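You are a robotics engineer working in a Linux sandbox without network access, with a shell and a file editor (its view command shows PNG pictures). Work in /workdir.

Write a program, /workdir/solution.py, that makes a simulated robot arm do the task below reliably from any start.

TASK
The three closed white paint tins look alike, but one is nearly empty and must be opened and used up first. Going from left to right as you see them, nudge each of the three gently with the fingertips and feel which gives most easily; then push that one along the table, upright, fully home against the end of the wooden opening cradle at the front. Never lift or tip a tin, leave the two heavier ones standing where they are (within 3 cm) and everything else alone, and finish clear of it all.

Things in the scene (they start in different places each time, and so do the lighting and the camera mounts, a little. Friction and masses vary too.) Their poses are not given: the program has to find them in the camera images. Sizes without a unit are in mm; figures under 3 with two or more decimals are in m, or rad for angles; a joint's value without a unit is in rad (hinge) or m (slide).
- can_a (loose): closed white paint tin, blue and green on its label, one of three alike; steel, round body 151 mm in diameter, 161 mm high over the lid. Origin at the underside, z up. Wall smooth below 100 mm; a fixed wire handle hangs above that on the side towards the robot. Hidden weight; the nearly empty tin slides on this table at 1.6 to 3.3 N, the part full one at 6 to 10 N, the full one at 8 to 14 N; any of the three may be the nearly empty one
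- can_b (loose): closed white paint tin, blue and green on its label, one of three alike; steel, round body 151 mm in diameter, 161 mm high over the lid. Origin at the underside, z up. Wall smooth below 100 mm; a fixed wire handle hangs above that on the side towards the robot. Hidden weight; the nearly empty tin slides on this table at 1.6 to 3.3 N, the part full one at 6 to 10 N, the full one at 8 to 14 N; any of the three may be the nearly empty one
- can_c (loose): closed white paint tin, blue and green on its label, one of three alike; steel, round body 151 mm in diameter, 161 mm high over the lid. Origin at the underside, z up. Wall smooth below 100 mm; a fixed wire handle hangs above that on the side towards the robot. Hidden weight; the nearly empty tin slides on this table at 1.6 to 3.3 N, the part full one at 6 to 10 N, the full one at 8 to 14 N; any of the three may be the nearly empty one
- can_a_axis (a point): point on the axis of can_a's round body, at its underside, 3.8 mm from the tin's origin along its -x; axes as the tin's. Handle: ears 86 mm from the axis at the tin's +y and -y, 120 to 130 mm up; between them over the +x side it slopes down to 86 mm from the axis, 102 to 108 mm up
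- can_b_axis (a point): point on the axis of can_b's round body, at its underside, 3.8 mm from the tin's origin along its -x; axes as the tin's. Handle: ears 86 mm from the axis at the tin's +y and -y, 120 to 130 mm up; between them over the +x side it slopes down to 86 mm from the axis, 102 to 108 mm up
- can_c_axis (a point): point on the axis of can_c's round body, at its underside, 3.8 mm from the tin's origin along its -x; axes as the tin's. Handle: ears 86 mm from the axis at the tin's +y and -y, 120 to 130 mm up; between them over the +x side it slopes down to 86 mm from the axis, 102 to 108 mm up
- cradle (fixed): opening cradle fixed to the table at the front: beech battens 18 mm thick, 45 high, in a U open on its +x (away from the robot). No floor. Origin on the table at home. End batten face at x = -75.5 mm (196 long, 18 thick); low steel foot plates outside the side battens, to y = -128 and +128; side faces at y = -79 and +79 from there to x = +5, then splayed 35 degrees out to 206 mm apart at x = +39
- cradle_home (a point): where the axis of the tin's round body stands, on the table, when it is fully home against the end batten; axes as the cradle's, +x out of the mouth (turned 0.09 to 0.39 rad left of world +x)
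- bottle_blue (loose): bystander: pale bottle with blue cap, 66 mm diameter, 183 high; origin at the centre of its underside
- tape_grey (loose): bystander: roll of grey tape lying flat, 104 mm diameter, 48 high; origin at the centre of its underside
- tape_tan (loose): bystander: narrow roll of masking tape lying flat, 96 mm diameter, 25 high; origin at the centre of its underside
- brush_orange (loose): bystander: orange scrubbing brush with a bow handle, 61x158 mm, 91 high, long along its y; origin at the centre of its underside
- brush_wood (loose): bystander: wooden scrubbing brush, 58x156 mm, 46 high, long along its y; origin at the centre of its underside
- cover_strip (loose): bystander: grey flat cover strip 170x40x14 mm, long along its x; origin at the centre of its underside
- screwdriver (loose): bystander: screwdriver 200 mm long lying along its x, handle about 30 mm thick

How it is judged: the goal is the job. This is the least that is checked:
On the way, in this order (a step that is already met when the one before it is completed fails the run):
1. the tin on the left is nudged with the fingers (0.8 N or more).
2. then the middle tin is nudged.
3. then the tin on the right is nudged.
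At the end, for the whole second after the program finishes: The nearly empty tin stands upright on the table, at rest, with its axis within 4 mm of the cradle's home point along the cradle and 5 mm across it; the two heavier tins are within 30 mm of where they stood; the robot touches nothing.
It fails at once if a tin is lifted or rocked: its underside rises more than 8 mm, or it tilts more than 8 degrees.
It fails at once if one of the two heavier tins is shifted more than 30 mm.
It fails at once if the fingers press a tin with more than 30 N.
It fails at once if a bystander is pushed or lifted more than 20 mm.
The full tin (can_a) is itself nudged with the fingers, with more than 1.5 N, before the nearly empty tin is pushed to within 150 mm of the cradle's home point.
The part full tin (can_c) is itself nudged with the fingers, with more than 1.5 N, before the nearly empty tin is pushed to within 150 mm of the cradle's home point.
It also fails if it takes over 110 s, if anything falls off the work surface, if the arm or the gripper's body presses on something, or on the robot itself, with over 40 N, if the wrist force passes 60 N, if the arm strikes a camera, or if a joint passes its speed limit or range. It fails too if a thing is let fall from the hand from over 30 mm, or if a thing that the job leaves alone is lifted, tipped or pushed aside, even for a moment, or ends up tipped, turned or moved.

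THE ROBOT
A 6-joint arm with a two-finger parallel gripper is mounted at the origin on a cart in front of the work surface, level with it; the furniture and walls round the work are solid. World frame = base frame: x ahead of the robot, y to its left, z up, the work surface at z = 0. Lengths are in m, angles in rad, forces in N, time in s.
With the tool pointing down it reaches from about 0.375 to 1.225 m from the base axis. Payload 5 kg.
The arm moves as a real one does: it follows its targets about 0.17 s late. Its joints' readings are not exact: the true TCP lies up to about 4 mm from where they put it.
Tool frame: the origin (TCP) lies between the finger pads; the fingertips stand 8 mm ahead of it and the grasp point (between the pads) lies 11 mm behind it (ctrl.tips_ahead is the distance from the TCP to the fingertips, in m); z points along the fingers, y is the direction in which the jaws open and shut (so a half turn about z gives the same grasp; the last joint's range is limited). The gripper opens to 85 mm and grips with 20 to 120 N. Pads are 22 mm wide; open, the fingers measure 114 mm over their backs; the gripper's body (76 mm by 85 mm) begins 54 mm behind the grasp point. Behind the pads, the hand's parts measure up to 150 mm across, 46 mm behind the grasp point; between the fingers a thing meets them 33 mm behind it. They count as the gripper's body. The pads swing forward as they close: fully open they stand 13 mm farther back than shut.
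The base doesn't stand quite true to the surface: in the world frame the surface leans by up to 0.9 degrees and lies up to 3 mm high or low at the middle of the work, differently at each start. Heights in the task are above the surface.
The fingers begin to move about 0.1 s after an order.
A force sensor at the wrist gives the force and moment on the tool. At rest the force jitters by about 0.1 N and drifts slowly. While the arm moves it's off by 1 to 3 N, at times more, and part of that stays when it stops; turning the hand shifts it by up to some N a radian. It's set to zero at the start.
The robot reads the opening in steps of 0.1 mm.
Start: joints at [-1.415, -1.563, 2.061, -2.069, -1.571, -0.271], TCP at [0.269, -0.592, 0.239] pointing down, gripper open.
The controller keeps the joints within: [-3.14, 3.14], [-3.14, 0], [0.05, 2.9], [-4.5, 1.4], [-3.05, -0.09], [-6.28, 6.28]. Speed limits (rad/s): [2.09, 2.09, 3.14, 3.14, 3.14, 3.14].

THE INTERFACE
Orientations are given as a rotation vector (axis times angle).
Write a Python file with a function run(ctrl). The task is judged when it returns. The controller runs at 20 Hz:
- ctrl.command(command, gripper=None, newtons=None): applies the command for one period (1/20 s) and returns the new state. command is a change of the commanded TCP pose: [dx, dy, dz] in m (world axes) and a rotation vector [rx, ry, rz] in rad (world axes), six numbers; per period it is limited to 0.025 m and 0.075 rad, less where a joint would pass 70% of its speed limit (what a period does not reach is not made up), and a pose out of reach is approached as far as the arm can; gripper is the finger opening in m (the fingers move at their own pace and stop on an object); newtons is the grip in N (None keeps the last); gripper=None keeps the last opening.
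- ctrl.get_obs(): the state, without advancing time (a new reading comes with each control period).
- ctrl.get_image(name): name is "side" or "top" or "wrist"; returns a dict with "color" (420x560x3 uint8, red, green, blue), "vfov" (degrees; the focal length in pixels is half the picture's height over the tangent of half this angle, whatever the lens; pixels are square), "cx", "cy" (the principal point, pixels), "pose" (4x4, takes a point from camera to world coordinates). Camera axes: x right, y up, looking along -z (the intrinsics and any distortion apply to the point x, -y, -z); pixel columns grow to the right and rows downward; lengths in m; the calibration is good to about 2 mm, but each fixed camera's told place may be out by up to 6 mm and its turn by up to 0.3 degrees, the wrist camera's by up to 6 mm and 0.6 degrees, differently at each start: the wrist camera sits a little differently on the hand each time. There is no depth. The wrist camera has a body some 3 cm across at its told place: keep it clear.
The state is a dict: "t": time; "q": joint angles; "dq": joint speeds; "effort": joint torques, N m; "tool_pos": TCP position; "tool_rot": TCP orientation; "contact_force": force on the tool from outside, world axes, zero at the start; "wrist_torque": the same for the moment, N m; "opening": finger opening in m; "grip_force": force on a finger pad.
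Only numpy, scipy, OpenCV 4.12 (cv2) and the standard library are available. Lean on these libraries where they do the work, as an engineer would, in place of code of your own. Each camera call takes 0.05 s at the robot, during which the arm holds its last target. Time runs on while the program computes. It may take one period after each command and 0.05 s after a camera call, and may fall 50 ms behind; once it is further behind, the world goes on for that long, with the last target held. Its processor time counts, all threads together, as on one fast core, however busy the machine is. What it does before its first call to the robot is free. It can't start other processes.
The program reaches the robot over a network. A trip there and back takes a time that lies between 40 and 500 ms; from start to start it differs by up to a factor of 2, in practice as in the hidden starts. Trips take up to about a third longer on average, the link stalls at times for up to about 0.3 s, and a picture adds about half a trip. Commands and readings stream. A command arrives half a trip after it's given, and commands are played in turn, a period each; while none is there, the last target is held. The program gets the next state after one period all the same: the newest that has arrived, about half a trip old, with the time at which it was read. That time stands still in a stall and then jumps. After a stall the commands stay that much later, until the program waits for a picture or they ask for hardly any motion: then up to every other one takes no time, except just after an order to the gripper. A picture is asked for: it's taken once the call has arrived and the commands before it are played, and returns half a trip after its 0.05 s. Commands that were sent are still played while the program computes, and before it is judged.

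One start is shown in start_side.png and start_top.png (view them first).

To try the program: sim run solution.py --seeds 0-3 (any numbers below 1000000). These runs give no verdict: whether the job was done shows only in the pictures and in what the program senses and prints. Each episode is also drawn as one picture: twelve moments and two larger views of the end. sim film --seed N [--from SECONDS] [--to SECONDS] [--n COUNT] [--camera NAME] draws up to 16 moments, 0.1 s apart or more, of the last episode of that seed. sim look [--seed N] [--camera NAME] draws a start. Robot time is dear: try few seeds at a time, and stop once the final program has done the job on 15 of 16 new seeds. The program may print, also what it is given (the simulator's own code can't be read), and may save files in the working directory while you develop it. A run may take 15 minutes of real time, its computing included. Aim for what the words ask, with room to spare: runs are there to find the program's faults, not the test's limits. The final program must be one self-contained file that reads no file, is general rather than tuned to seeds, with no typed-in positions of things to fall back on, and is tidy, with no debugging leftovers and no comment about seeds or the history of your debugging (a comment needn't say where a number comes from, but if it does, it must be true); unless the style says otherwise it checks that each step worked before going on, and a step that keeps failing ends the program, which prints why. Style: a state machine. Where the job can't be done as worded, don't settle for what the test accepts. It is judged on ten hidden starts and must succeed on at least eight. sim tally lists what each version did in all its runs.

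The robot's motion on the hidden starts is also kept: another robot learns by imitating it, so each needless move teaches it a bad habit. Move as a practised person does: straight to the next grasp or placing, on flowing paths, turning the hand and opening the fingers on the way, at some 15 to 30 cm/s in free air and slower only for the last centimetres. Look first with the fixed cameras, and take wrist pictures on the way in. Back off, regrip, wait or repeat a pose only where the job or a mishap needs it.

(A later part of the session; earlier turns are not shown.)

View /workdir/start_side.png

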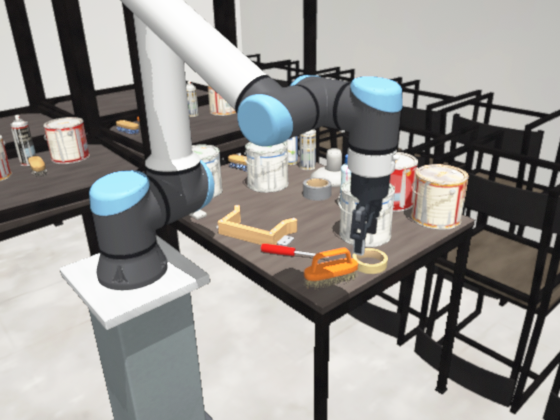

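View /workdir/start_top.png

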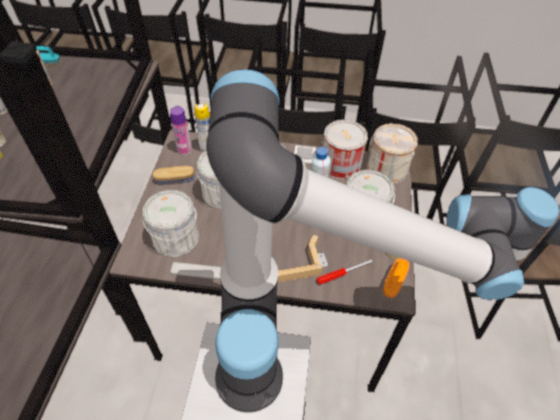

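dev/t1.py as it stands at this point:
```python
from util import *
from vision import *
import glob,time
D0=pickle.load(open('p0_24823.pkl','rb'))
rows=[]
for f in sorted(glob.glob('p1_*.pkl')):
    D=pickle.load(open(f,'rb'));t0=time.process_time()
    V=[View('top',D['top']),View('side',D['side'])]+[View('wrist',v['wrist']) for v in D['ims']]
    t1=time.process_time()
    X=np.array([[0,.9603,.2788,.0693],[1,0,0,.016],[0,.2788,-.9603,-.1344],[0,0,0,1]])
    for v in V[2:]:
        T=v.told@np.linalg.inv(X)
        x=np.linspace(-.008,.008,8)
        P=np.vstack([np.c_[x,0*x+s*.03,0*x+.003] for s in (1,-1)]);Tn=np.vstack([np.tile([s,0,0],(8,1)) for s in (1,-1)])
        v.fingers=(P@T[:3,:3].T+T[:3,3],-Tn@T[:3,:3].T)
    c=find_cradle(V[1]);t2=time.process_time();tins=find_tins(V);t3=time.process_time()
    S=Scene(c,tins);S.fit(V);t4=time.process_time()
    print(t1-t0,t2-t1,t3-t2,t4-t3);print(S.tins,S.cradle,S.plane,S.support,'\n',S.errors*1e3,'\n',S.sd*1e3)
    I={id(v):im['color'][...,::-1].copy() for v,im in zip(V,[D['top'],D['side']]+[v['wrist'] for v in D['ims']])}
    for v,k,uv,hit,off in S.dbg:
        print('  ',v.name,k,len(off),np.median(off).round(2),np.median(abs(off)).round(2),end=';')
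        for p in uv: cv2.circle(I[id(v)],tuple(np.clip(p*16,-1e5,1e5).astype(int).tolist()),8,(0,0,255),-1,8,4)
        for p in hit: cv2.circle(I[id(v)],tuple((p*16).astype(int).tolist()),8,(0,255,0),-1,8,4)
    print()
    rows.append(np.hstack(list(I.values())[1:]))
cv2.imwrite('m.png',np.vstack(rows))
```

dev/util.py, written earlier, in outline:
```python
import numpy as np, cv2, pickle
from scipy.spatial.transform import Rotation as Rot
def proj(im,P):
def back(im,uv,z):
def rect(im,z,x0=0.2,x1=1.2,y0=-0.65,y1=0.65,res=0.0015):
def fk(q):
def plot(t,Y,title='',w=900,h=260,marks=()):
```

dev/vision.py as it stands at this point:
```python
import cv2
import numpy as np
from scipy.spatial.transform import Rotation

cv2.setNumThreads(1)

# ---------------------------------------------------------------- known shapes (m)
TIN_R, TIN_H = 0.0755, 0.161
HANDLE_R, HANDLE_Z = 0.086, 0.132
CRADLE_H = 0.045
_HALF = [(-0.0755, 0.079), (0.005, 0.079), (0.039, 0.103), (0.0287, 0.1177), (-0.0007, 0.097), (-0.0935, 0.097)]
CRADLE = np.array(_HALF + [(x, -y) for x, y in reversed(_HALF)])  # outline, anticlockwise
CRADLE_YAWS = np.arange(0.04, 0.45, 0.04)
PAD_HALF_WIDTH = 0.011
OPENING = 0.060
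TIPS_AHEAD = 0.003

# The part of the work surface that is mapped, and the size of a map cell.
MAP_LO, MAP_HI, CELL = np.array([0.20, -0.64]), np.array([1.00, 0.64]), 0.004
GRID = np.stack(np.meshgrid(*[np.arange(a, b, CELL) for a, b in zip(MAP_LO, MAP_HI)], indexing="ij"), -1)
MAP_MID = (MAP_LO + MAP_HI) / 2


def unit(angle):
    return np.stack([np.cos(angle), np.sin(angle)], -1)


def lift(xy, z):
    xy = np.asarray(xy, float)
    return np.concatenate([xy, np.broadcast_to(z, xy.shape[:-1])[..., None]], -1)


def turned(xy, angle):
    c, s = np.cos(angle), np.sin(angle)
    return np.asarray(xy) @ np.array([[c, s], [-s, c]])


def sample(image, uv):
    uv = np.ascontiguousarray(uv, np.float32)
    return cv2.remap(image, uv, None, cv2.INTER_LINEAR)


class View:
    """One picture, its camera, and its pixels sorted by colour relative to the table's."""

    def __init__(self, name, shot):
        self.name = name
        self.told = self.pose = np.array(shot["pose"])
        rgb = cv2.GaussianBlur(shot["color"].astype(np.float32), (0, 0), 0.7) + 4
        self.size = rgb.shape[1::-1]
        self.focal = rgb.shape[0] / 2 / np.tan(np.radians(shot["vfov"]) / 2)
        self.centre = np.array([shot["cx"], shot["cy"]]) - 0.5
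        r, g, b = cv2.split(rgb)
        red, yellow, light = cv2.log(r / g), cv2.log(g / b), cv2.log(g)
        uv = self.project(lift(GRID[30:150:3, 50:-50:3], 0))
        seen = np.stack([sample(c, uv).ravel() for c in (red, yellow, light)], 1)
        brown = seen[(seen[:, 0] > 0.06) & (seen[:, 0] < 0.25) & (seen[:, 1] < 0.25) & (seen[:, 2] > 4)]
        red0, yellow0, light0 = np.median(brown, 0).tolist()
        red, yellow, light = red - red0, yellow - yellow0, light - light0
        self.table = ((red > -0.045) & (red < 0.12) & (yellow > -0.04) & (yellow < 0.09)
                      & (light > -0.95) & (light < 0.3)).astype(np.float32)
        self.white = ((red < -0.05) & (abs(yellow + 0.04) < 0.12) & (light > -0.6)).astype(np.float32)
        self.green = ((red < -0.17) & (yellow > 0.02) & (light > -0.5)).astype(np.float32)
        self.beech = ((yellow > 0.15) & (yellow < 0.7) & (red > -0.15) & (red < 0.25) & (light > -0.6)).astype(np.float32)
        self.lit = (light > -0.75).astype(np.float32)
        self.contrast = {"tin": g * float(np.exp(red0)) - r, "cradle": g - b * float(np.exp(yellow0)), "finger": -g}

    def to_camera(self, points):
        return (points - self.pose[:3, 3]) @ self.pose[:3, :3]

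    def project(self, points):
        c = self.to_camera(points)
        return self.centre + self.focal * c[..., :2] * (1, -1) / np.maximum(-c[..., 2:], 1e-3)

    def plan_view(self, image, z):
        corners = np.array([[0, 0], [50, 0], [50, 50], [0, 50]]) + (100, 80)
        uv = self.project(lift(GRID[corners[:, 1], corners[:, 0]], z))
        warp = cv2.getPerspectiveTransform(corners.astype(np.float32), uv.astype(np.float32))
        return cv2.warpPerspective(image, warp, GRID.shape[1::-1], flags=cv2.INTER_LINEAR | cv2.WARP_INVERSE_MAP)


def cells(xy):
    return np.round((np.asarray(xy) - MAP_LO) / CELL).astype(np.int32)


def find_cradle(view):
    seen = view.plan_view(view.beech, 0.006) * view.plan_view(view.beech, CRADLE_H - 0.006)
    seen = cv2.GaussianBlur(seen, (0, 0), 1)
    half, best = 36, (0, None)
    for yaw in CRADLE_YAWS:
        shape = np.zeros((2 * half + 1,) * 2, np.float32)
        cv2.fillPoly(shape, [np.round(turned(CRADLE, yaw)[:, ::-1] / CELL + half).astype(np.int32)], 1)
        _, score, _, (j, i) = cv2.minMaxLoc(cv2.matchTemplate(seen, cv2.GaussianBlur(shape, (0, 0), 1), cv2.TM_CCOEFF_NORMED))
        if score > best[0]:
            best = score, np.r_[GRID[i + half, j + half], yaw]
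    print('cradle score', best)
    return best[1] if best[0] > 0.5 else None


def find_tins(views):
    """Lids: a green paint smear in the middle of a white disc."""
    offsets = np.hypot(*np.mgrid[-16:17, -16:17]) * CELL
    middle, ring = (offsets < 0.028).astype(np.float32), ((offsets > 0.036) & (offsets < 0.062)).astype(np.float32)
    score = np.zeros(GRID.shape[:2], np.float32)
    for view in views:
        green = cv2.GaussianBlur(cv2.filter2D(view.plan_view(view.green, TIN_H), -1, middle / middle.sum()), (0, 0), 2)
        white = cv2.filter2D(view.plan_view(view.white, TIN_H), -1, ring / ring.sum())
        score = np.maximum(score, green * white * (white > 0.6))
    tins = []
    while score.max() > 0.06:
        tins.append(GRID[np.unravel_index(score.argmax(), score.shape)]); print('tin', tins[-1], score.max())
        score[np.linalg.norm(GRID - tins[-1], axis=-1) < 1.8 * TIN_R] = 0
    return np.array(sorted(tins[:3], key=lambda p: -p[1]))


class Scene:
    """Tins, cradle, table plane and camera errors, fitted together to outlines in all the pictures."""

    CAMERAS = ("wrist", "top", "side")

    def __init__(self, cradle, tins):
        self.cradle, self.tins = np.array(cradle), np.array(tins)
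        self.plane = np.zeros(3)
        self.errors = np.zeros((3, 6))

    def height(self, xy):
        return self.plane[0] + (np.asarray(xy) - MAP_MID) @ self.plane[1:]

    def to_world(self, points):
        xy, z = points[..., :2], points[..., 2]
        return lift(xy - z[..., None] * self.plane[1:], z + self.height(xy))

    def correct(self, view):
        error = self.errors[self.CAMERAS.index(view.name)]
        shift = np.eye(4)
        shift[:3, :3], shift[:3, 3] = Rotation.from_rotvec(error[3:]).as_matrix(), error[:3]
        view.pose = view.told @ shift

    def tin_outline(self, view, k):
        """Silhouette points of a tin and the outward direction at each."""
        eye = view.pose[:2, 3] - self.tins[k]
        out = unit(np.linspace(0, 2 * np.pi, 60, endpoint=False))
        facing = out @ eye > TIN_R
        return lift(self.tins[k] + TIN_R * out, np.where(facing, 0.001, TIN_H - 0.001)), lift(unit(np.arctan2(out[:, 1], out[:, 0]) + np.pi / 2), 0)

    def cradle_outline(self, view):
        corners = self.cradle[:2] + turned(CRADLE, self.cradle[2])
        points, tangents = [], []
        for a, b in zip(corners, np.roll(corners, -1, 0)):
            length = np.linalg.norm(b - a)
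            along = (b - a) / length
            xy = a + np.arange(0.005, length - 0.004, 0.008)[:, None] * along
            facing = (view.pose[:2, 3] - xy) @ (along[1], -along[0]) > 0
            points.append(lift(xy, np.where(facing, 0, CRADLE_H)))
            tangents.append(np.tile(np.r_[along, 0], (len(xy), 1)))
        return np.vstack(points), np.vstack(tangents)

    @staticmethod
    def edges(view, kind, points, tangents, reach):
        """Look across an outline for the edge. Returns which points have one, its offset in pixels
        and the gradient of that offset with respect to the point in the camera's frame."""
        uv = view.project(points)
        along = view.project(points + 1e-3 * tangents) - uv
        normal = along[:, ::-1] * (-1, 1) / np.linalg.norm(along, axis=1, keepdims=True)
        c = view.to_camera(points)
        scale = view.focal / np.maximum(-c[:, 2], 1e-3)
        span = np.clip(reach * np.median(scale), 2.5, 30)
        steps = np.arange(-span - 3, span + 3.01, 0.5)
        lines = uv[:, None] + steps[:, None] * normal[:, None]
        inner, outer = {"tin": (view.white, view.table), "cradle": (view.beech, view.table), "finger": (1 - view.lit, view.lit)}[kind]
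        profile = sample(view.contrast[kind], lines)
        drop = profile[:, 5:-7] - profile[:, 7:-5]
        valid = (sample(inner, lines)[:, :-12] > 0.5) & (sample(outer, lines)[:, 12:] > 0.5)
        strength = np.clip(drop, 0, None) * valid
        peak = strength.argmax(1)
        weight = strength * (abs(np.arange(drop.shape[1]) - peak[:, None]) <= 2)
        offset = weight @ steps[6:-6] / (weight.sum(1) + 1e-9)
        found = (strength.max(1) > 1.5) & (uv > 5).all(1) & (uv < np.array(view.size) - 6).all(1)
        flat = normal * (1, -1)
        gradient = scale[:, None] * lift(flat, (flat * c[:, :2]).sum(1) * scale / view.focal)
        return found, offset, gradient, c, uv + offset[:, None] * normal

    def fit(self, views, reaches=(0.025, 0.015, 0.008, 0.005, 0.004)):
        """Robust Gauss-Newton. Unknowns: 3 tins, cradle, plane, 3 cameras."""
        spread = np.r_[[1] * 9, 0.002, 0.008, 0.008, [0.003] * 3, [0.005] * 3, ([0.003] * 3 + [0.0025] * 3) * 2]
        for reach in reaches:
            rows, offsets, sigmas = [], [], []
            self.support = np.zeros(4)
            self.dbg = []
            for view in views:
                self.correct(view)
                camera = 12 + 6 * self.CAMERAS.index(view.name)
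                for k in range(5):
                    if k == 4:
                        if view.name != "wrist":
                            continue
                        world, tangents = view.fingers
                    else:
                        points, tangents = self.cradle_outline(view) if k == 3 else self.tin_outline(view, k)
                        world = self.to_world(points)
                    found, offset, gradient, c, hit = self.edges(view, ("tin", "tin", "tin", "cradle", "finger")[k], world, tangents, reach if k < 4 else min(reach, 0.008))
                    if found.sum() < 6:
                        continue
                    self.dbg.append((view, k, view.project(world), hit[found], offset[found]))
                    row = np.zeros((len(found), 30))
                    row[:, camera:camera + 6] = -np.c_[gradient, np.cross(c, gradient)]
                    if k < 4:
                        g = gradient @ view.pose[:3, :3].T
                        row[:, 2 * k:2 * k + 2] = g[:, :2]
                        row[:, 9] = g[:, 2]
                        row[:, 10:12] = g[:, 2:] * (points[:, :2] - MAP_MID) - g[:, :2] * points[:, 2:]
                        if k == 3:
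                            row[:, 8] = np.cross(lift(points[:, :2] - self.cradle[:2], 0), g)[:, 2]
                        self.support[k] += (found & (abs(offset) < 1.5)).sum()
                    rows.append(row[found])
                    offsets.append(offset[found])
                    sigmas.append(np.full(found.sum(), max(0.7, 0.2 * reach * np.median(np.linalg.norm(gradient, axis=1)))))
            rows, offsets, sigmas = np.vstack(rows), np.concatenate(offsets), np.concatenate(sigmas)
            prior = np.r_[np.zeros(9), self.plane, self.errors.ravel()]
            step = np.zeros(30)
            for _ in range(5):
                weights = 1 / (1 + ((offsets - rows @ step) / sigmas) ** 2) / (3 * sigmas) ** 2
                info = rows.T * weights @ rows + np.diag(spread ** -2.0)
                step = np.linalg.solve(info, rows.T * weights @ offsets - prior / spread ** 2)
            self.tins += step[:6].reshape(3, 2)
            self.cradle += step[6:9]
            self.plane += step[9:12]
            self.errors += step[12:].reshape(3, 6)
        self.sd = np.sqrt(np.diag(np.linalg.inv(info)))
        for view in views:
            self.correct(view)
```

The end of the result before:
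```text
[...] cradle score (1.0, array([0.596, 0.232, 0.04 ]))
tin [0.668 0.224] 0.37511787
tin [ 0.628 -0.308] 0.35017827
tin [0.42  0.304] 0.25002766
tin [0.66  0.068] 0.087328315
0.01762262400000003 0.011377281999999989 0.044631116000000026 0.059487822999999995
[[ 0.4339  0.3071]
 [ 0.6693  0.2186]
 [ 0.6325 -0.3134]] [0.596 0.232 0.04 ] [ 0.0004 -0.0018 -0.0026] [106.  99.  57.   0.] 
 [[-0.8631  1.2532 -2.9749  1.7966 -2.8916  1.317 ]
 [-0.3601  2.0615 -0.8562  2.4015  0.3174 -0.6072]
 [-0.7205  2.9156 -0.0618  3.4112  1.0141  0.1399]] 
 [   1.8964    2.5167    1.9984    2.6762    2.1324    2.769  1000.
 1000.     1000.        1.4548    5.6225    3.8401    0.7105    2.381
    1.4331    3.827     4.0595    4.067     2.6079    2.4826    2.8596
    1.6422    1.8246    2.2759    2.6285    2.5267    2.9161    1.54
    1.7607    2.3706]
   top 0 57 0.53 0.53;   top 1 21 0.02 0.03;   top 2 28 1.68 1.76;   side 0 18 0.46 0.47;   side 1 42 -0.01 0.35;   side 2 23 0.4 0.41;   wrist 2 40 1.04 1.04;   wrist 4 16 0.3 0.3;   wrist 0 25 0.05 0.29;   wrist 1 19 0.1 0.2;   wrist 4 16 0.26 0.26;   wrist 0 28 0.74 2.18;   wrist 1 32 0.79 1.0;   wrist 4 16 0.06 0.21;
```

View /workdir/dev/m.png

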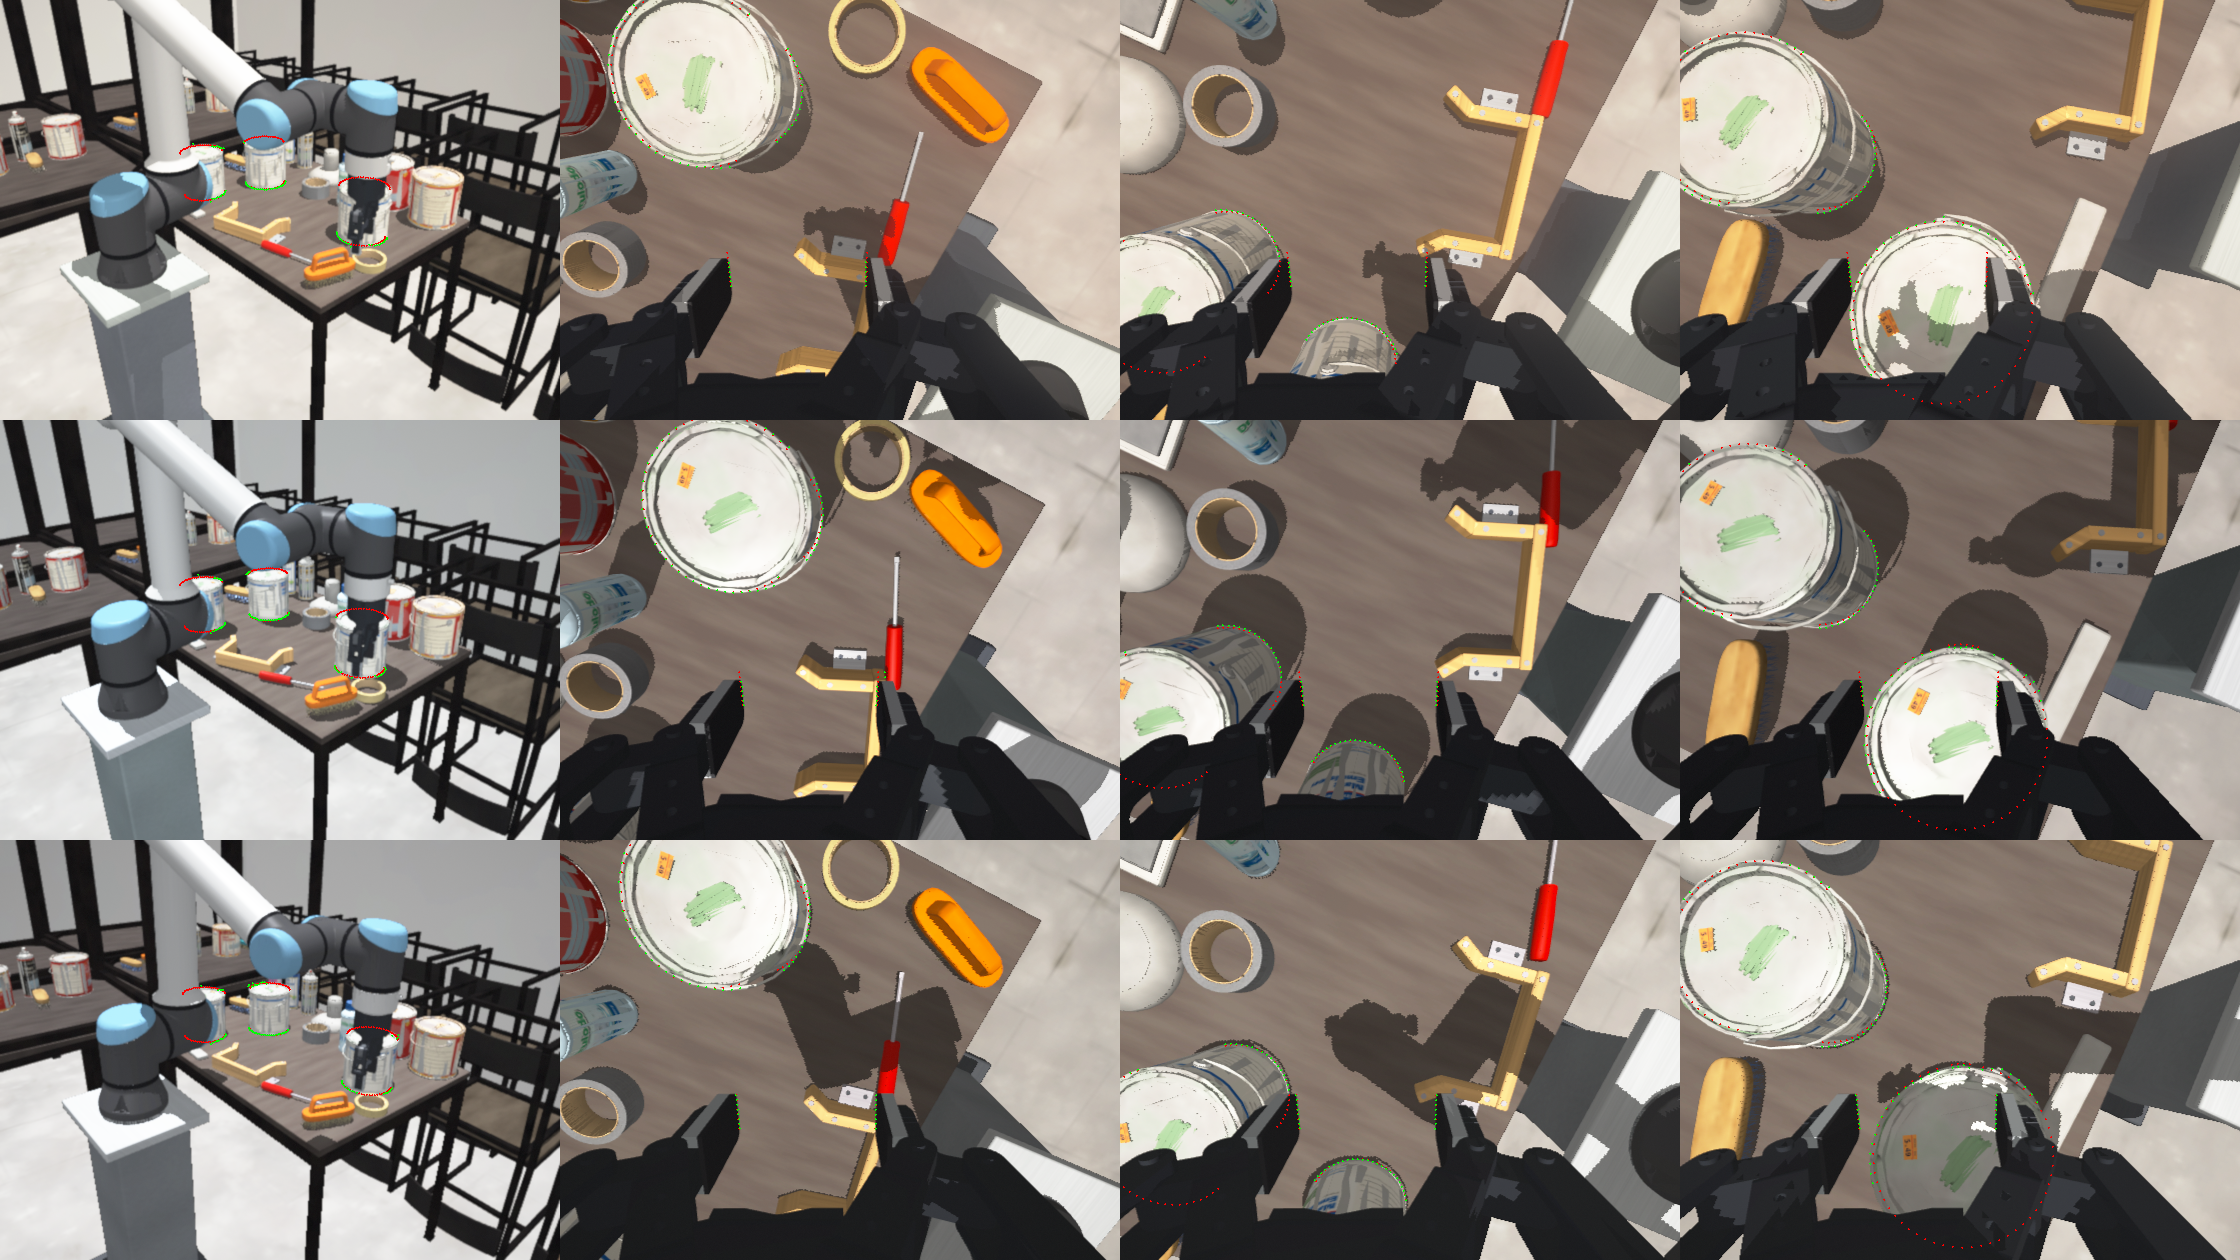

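```bash
cd /workdir/dev; python3 - <<'E'
s=open('vision.py').read()
s=s.replace("""        _, score, _, (j, i) = cv2.minMaxLoc(cv2.matchTemplate(seen, cv2.GaussianBlur(shape, (0, 0), 1), cv2.TM_CCOEFF_NORMED))
""","""        shape = shape / shape.sum() - (1 - shape) / (1 - shape).sum()
        _, score, _, (j, i) = cv2.minMaxLoc(cv2.matchTemplate(seen, shape, cv2.TM_CCORR))
""")
s=s.replace("return lift(self.tins[k] + TIN_R * out,","return lift(self.tins[k] + np.where(facing, TIN_R, LID_R)[:, None] * out,")
s=s.replace("HANDLE_R, HANDLE_Z","LID_R = 0.0768\nHANDLE_R, HANDLE_Z")
s+='''

def height_map(views, scene):
    """Height of whatever stands on each cell: the lowest level at which some camera sees table through it."""
    heights = np.full(GRID.shape[:2], 0.26, np.float32)
    for z in np.arange(0.24, -0.001, -0.02):
        free = np.max([view.plan_view(view.bare, z) for view in views], 0) > 0.5
        heights[free] = z
    return heights
'''
s=s.replace("        self.white =","        self.bare = cv2.morphologyEx(self.table, cv2.MORPH_OPEN, np.ones((5, 5), np.uint8))\n        self.white =")
open('vision.py','w').write(s)
s=open('t1.py').read()
s=s.replace("rows=[]","rows=[];HM=[]").replace("    print()\n","    print()\n    t0=time.process_time();H=height_map(V,S);print(time.process_time()-t0);HM.append(cv2.resize(cv2.applyColorMap((H[::-1,::-1]/.26*255).astype('u1'),cv2.COLORMAP_JET),None,fx=2.2,fy=2.2,interpolation=0))\n")
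s+="cv2.imwrite('m2.png',np.hstack(HM))"
open('t1.py','w').write(s)
E
OPENBLAS_NUM_THREADS=1 python3 t1.py
```

View /workdir/dev/m2.png

```text
cradle score (0.7682393789291382, array([ 0.42 , -0.036,  0.2  ]))
tin [ 0.636 -0.292] 0.37126353
tin [0.676 0.236] 0.3559294
tin [0.456 0.312] 0.2751162
tin [0.668 0.068] 0.07829896
0.036806141000000014 0.00946795899999997 0.04567958700000002 0.07182562800000003
[[ 0.4471  0.311 ]
 [ 0.6769  0.2317]
 [ 0.6308 -0.2964]] [ 0.4215 -0.0259  0.2449] [-0.0014 -0.0077 -0.0085] [120.  86.  60. 288.] 
 [[ 3.6685  0.9726 -0.9737  2.9321 -1.4457 -4.0819]
 [ 1.3272  2.4569 -1.1624  2.7345 -1.606  -0.8612]
 [-1.7994  1.5545  0.2648  2.386   2.1799  0.7325]] 
 [1.6693 2.1059 1.9953 2.231  1.8862 2.3139 1.7988 2.2562 5.2075 1.2402
 4.5369 3.2405 0.7379 2.3458 1.4102 2.9954 3.7749 2.5549 2.543  2.4442
 2.6914 1.6386 1.7445 2.2297 2.5693 2.421  2.9102 1.5262 1.6954 2.3413]
   top 0 58 0.53 0.61;   top 1 21 0.42 0.44;   top 2 19 0.03 0.44;   top 3 46 -0.03 0.09;   side 0 23 0.11 0.41;   side 1 32 0.45 0.45;   side 2 22 0.57 0.61;   side 3 77 -0.13 0.38;   wrist 2 46 1.06 1.29;   wrist 3 48 -1.18 1.18;   wrist 4 14 -0.0 0.02;   wrist 0 24 0.51 0.51;   wrist 1 17 0.41 0.43;   wrist 3 91 -0.48 0.54;   wrist 4 14 0.29 0.3;   wrist 0 35 0.41 0.8;   wrist 1 33 0.56 0.82;   wrist 3 68 -0.3 0.7;   wrist 4 9 0.16 0.29;
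0.04083577900000007
cradle score (0.6968861818313599, array([ 0.42 , -0.028,  0.4  ]))
tin [0.676 0.232] 0.38339287
tin [ 0.608 -0.296] 0.35274532
tin [0.444 0.312] 0.25832912
tin [0.688 0.096] 0.112069376
tin [ 0.644 -0.164] 0.07664529
0.07528659500000001 0.00991614899999993 0.050955258 0.069020682
[[ 0.4396  0.3139]
 [ 0.6812  0.2296]
 [ 0.6111 -0.298 ]] [ 0.4138 -0.0327  0.3726] [-0.0008  0.0015 -0.0001] [116.  86.  51. 272.] 
 [[-0.8378  1.8229  0.9375 -0.8629  1.9741 -2.0845]
 [-1.136  -1.5553 -0.7657 -1.5698  1.0712 -0.0253]
 [ 0.0505 -1.467  -0.327  -2.1493 -0.1085  0.677 ]] 
 [1.6936 2.1817 1.9641 2.1911 2.008  2.3257 1.8003 2.3464 5.776  1.3234
 4.4208 3.4168 0.7326 2.3586 1.4296 3.1182 3.7969 2.5677 2.5583 2.4564
 2.6674 1.6182 1.7299 2.2133 2.5724 2.4346 2.8921 1.5333 1.6885 2.3719]
   top 0 59 0.54 0.54;   top 1 19 0.1 0.11;   top 2 32 0.45 0.94;   top 3 51 -0.03 0.4;   side 0 21 -0.07 0.11;   side 1 35 -0.0 0.09;   side 2 18 0.8 0.9;   side 3 70 -0.05 0.08;   wrist 2 52 2.33 2.33;   wrist 3 63 -0.65 0.66;   wrist 4 14 -0.31 0.31;   wrist 0 25 0.47 0.47;   wrist 1 19 1.3 1.3;   wrist 3 88 -0.5 0.52;   wrist 4 12 -0.01 0.05;   wrist 0 33 0.36 1.39;   wrist 1 34 0.63 0.63;   wrist 3 57 -0.21 1.67;   wrist 4 12 -0.05 0.05;
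0.046414889999999986
cradle score (0.7177842855453491, array([ 0.404, -0.032,  0.2  ]))
tin [0.668 0.224] 0.37511787
tin [ 0.628 -0.308] 0.35017827
tin [0.42  0.304] 0.25002766
tin [0.66  0.068] 0.087328315
0.022188091999999937 0.009700709000000085 0.04487980599999997 0.07050157599999995
[[ 0.4358  0.3078]
 [ 0.6708  0.2173]
 [ 0.6333 -0.3165]] [ 0.4157 -0.0161  0.1718] [-0.003   0.0057 -0.0028] [105.  90.  59. 311.] 
 [[-0.4972  2.1498 -0.9165  4.624  -2.6334 -4.7211]
 [-0.5638  1.634  -1.1415  1.9862  0.4219 -0.6217]
 [-0.1124  1.8191  0.1926  2.3506  0.3155  0.0052]] 
 [1.6944 2.2112 1.9412 2.2095 1.9652 2.3618 1.7856 2.266  5.0001 1.2432
 4.4375 3.4703 0.7129 2.3546 1.3668 2.966  3.8263 2.3615 2.5551 2.4516
 2.7152 1.6291 1.7438 2.2576 2.5671 2.4247 2.8574 1.5135 1.6961 2.3339]
   top 0 57 0.46 0.46;   top 1 20 0.41 0.41;   top 2 27 1.03 1.14;   top 3 42 -0.42 0.48;   side 0 18 0.46 0.46;   side 1 42 -0.02 0.37;   side 2 22 0.07 0.41;   side 3 79 -0.09 0.15;   wrist 2 40 1.24 1.24;   wrist 3 53 -0.6 0.6;   wrist 4 16 -0.91 0.91;   wrist 0 25 0.12 0.38;   wrist 1 20 0.35 0.44;   wrist 3 92 -0.4 0.43;   wrist 4 16 -0.68 0.68;   wrist 0 29 0.66 2.2;   wrist 1 35 1.57 1.57;   wrist 3 75 -0.23 0.78;   wrist 4 16 -0.99 0.99;
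0.04525685700000004
```

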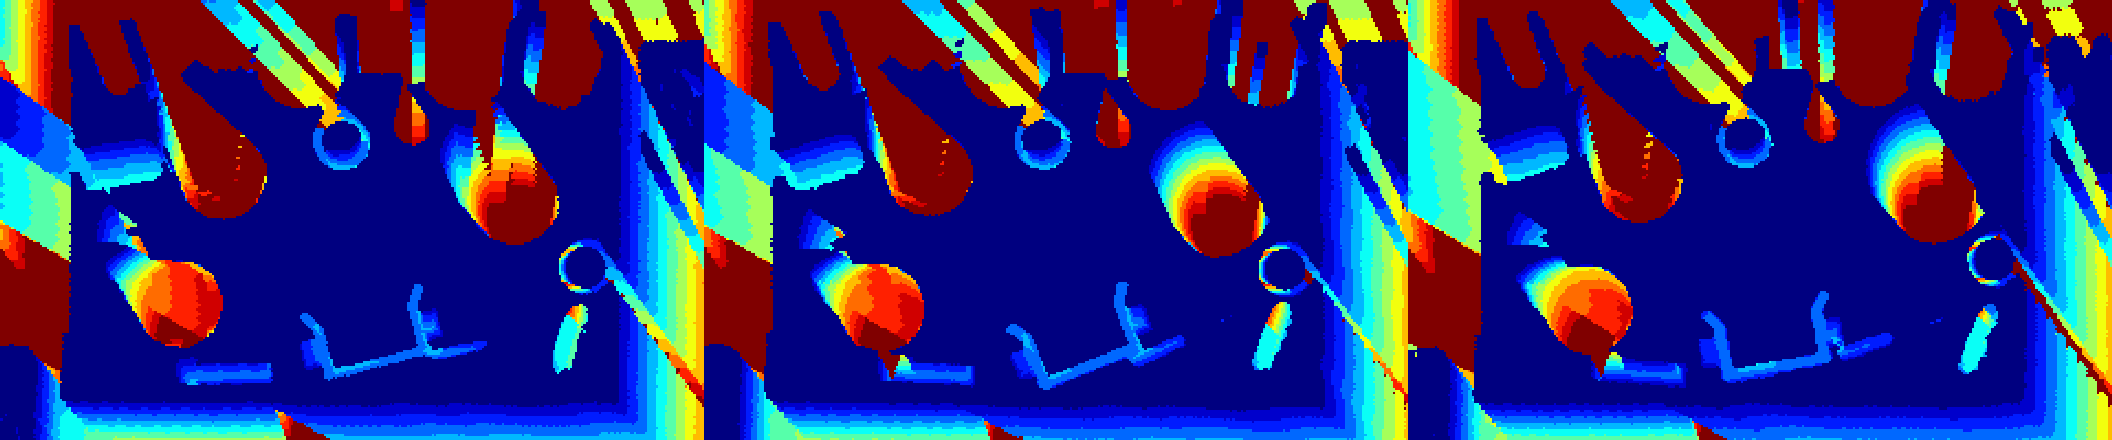

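```bash
cd /workdir; cat > dev/p2.py <<'E'
import numpy as np, pickle
from scipy.spatial.transform import Rotation as Rot
def ori(yaw,tilt):
    return Rot.from_euler('z',yaw)*Rot.from_euler('y',-tilt)*Rot.from_euler('x',np.pi)
def run(ctrl):
    o=ctrl.get_obs(); D={'ims':[],'log':[],'post':[]}
    for n in ('side','top'): D[n]=ctrl.get_image(n)
    S={'p':o['tool_pos'].copy(),'R':Rot.from_rotvec(o['tool_rot'])}
    def go(p,R,T,lin=False,tag=''):
        p0,R0=S['p'].copy(),S['R']; rv=(R*R0.inv()).as_rotvec(); n=int(T*20)
        for i in range(1,n+1):
            s=i/n; s=s if lin else s*s*(3-2*s)
            pp=p0+(np.array(p)-p0)*s; RR=Rot.from_rotvec(rv*s)*R0
            o=ctrl.command(np.r_[pp-S['p'],(RR*S['R'].inv()).as_rotvec()],gripper=0.06)
            S['p'],S['R']=pp,RR; D['log'].append((o,pp,RR.as_rotvec(),tag))
    for p,yaw,tilt,T in [((0.57,-0.20,0.42),-1.14,0.1,2.2),((0.52,0.30,0.42),-1.0,0.08,2.2)]:
        go(p,ori(yaw,tilt),T); D['ims'].append({'wrist':ctrl.get_image('wrist')})
    for p in [(0.52,0.34,0.40),(0.36,0.35,0.33)]:
        go(p,ori(-1.0,-0.2),1.2); D['post'].append(ctrl.get_image('wrist'))
    def at(c,h,off,z=0.05):
        R=ori(h,0.576);d=np.array([np.cos(h),np.sin(h),0])
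        return np.r_[c,z]-d*(0.0693+off)-R.apply([.011,0,.003]),R
    for k,(c,h) in enumerate([((0.6769,0.2317),-1.15),((0.6308,-0.2964),-1.15)]):
        go(*at(c,h,0.03,0.22),1.8); go(*at(c,h,0.02),1.2)
        go(*at(c,h,-0.010),2.0,True,'in%d'%k); go(*at(c,h,-0.010),0.7,True,'hold%d'%k)
        D['post'].append(ctrl.get_image('wrist'))
        go(*at(c,h,0.005),1.0,True,'out%d'%k); go(*at(c,h,0.005),0.5,True,'out%d'%k); go(*at(c,h,0.02,0.22),1.0)
    pickle.dump(D,open('/workdir/dev/p2.pkl','wb'))
E
sim run dev/p2.py --seeds 1; cd dev; cat > v6.py <<'E'
from util import *
D=pickle.load(open('p2.pkl','rb'));L=D['log']
g=lambda c:(255*(c[...,::-1]/255.)**0.7).astype('u1')
I=[v['wrist'] for v in D['ims']]+D['post']
cv2.imwrite('m.png',np.vstack([np.hstack([g(i['color']) for i in I[k:k+3]]) for k in (0,3)]))
C=[];h=-1.15;B=np.array([[np.cos(h),np.sin(h),0],[-np.sin(h),np.cos(h),0],[0,0,1]]).T
for k,c in enumerate([(0.6769,0.2317),(0.6308,-0.2964)]):
    i=[j for j,l in enumerate(L) if l[3].endswith(str(k))];M=L[i[0]-15:i[-1]]
    t=[l[0]['t'] for l in M];e=L[[j for j,l in enumerate(L) if l[3]=='hold%d'%k][0]][1]
    C.append(np.vstack([plot(t,np.array([l[0]['contact_force'] for l in M])@B,'F',h=400),plot(t,np.array([l[0]['wrist_torque'] for l in M])@B,'M'),plot(t,[[((l[0]['tool_pos']-e)@B)[0]*1e3+10,((l[1]-e)@B)[0]*1e3+10] for l in M],'s')]))
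cv2.imwrite('m2.png',np.hstack(C))
E
python3 v6.py
```

View /workdir/dev/m.png

View /workdir/dev/m2.png

```text
seed 1: ran (26.62 s)
  peaks (forces smoothed over 0.04 s; joint_speed as a share of its limit): {'wrist_N': 7.77, 'joint_speed': 0.37}
seed 1 drawn, picture: /workdir/pics/film_5_1.png
1 run
```

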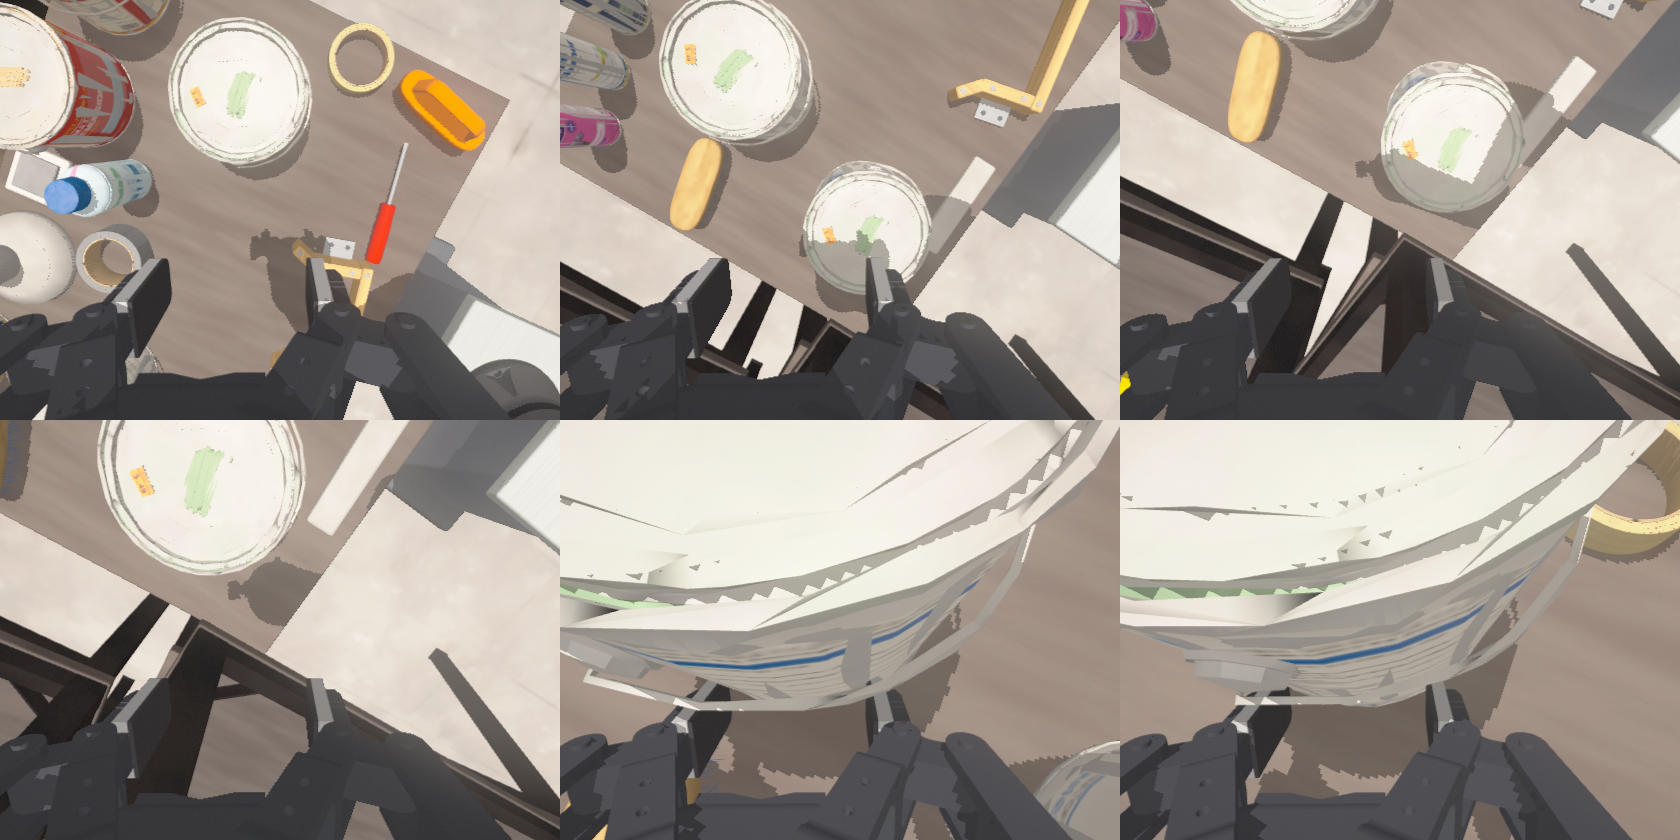

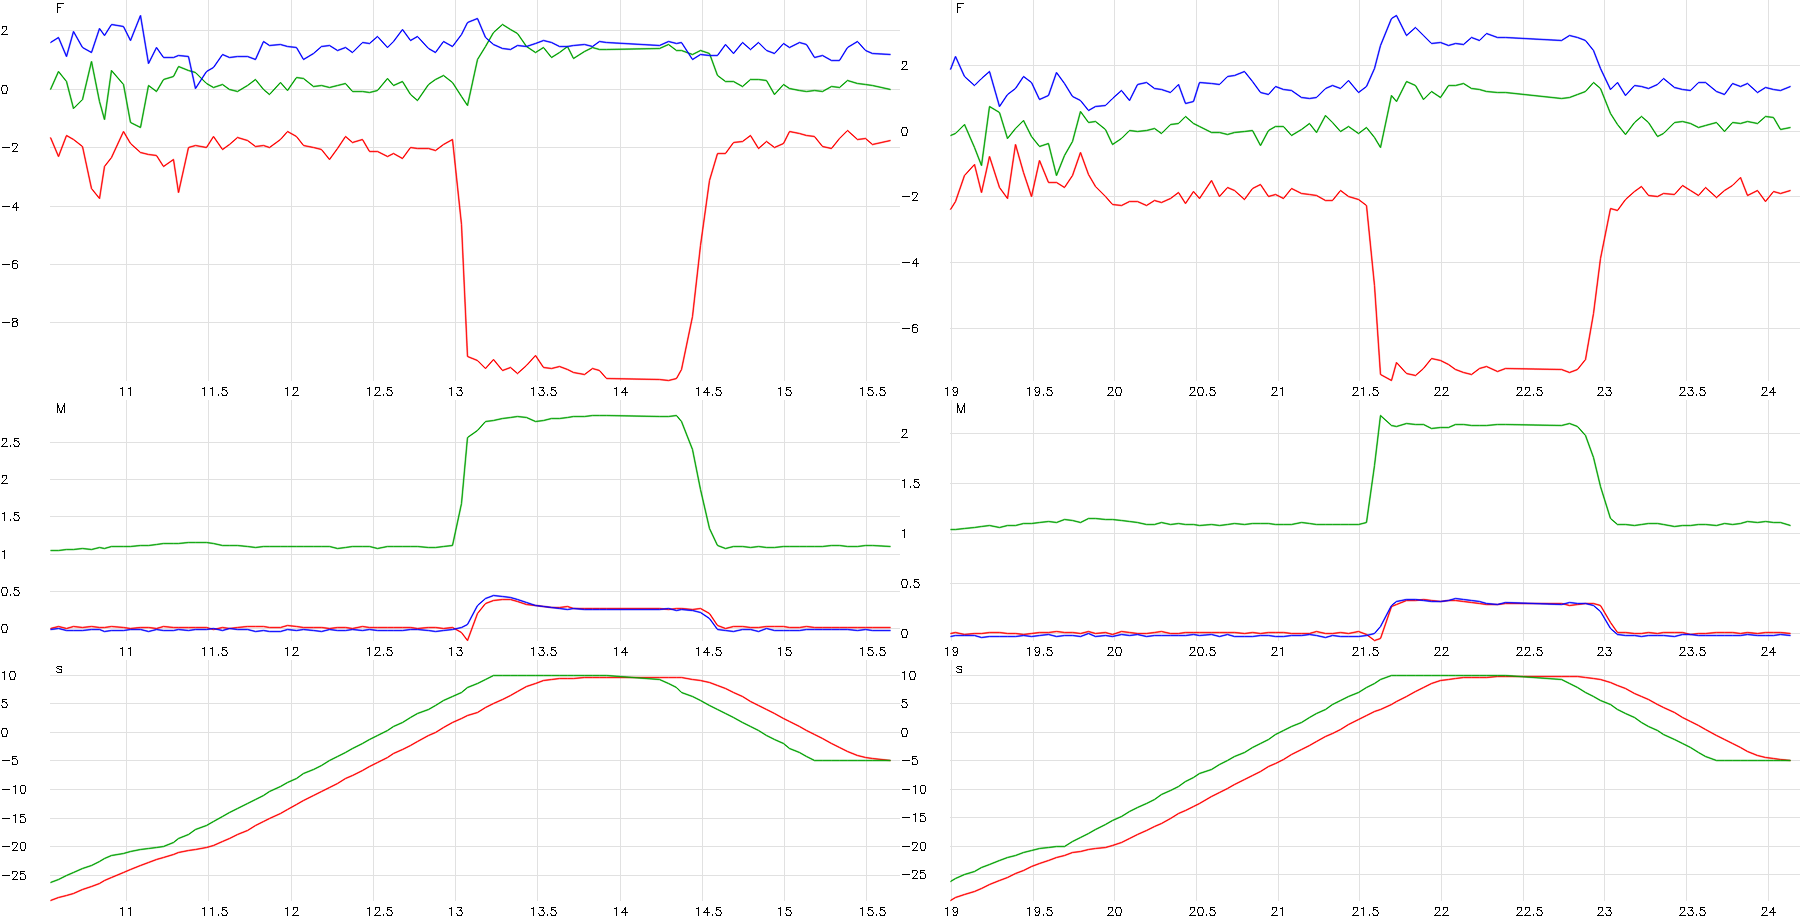

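```bash
cd /workdir/dev; cat > v7.py <<'E'
from util import *
D=pickle.load(open('p2.pkl','rb'));a,b=D['post'][:2]
def tri(*obs):
    A=np.zeros((3,3));B=np.zeros(3)
    for im,uv in obs:
        o=im['pose'][:3,3];d=back(im,uv,0)-o;d/=np.linalg.norm(d);M=np.eye(3)-np.outer(d,d);A+=M;B+=M@o
    return np.linalg.solve(A,B)
print(tri((a,(285,233)),(b,(200,198)),(D['top'],(374/3,735/3))),tri((a,(285,233)),(b,(200,198))))
print('B',tri((a,(211,269)),(b,(110,263))))
I=[]
for im in (a,b,D['top'],D['side']):
    c=cv2.resize((255*(im['color'][...,::-1]/255.)**0.45).astype('u1'),None,fx=1.7,fy=1.7)
    for (x0,x1,y0,y1) in [(0.31,0.385,0.535,0.61),(0.46,0.53,0.68,0.75)]:
        for x,y in [(x0,y0),(x1,y0),(x1,y1),(x0,y1)]:
            z=0.75 if im is D['top'] or im is D['side'] else .25
            p=(proj(im,[[x,y,0.02],[x,y,z]])*1.7).astype(int);cv2.line(c,tuple(p[0].tolist()),tuple(p[1].tolist()),(0,0,255) if y==y0 else (0,255,0),1)
    I.append(c)
cv2.imwrite('m.png',np.vstack([np.hstack(I[:2]),np.hstack(I[2:])]))
E
python3 v7.py
```

View /workdir/dev/m.png

```text
[ 0.3831  0.5201 -0.0048] [0.3898 0.5041 0.0267]
B [0.4586 0.6303 0.0595]
```

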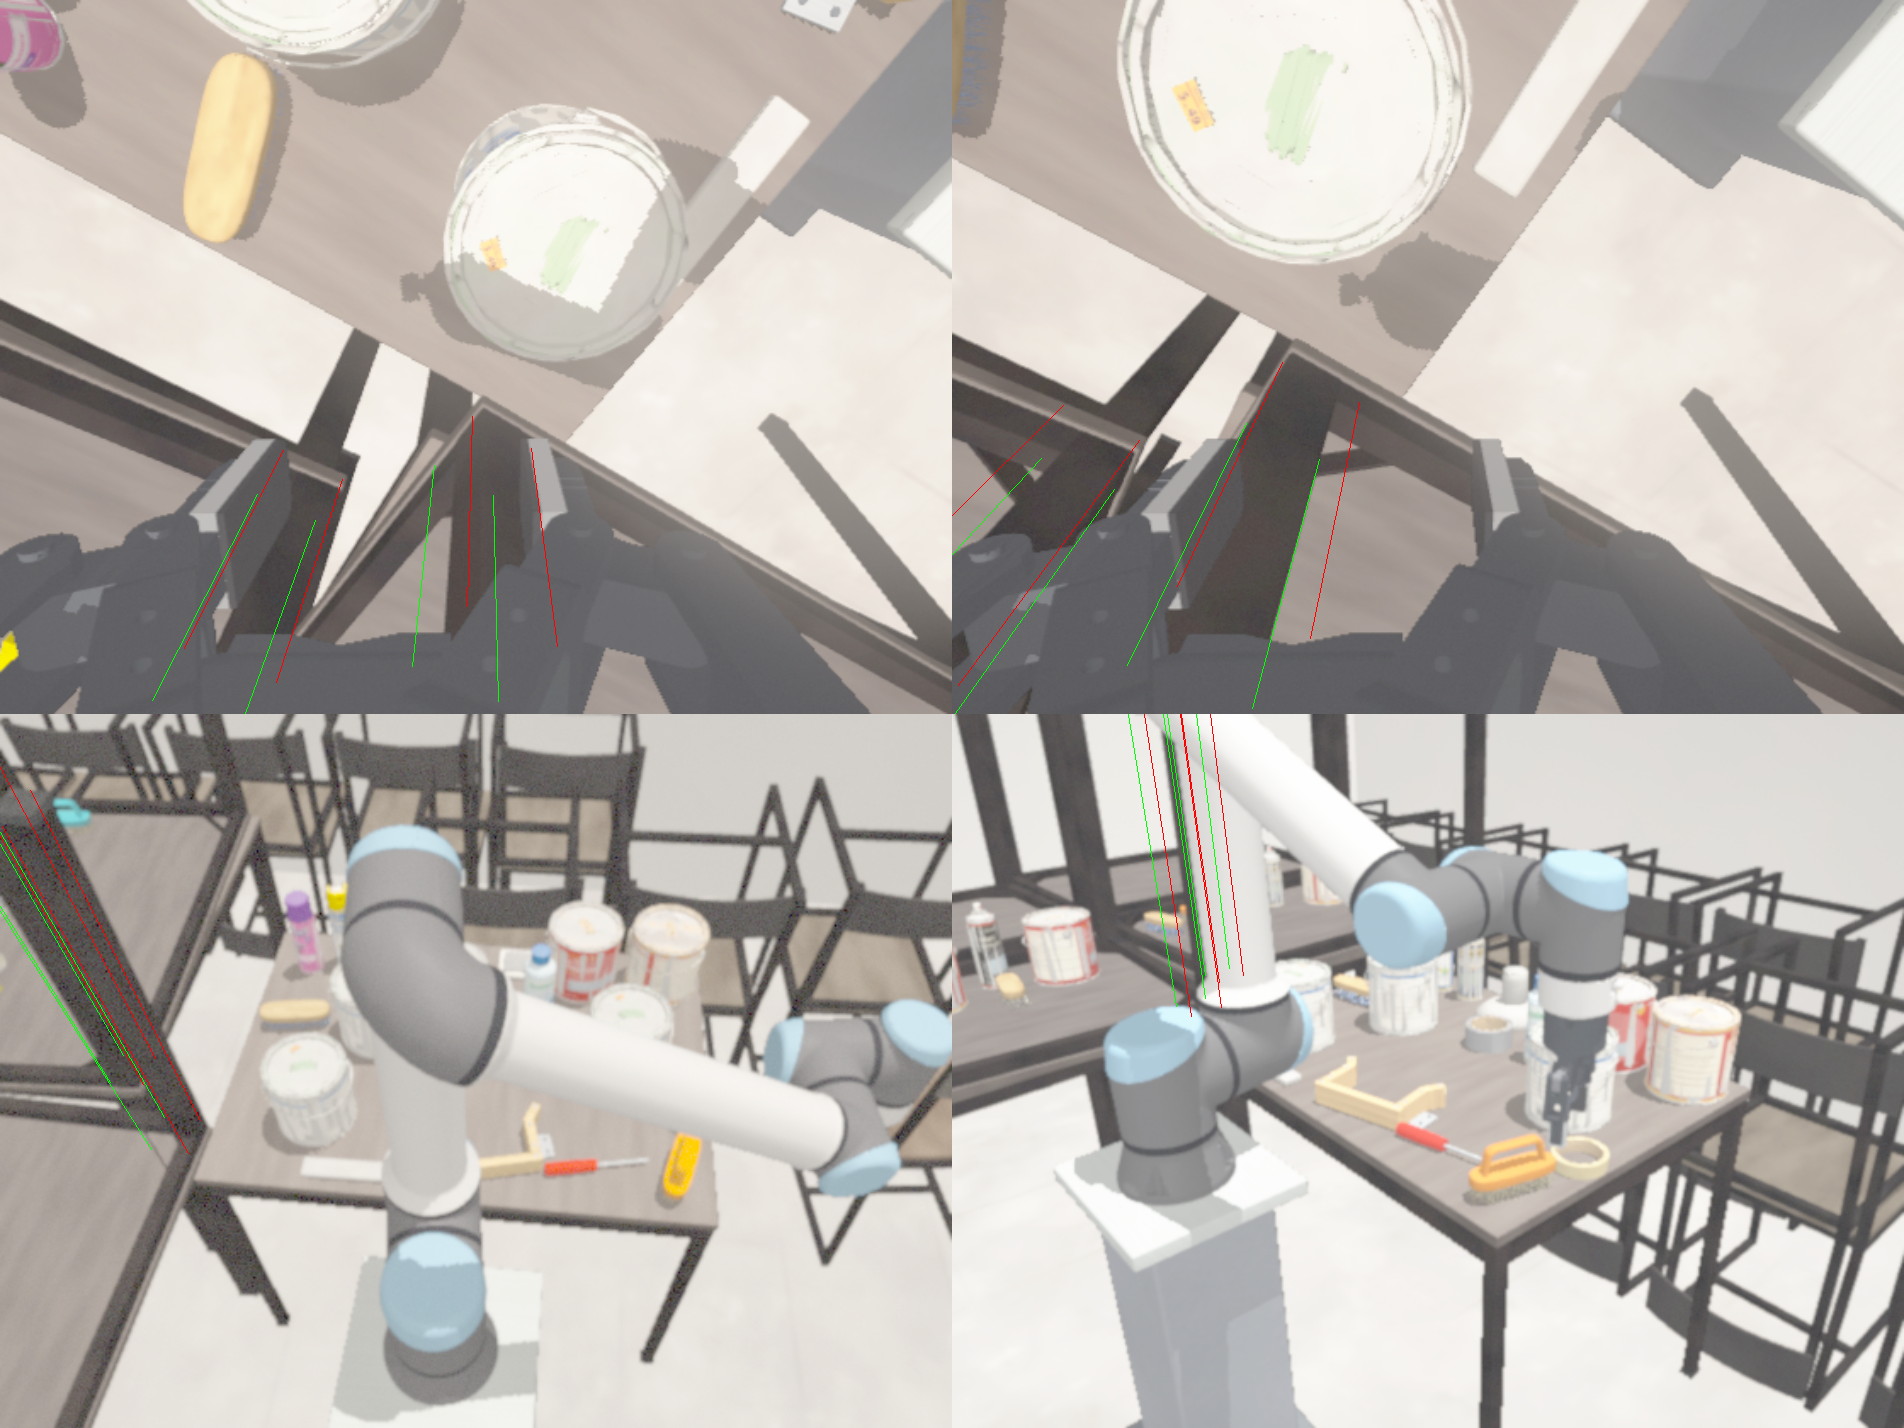

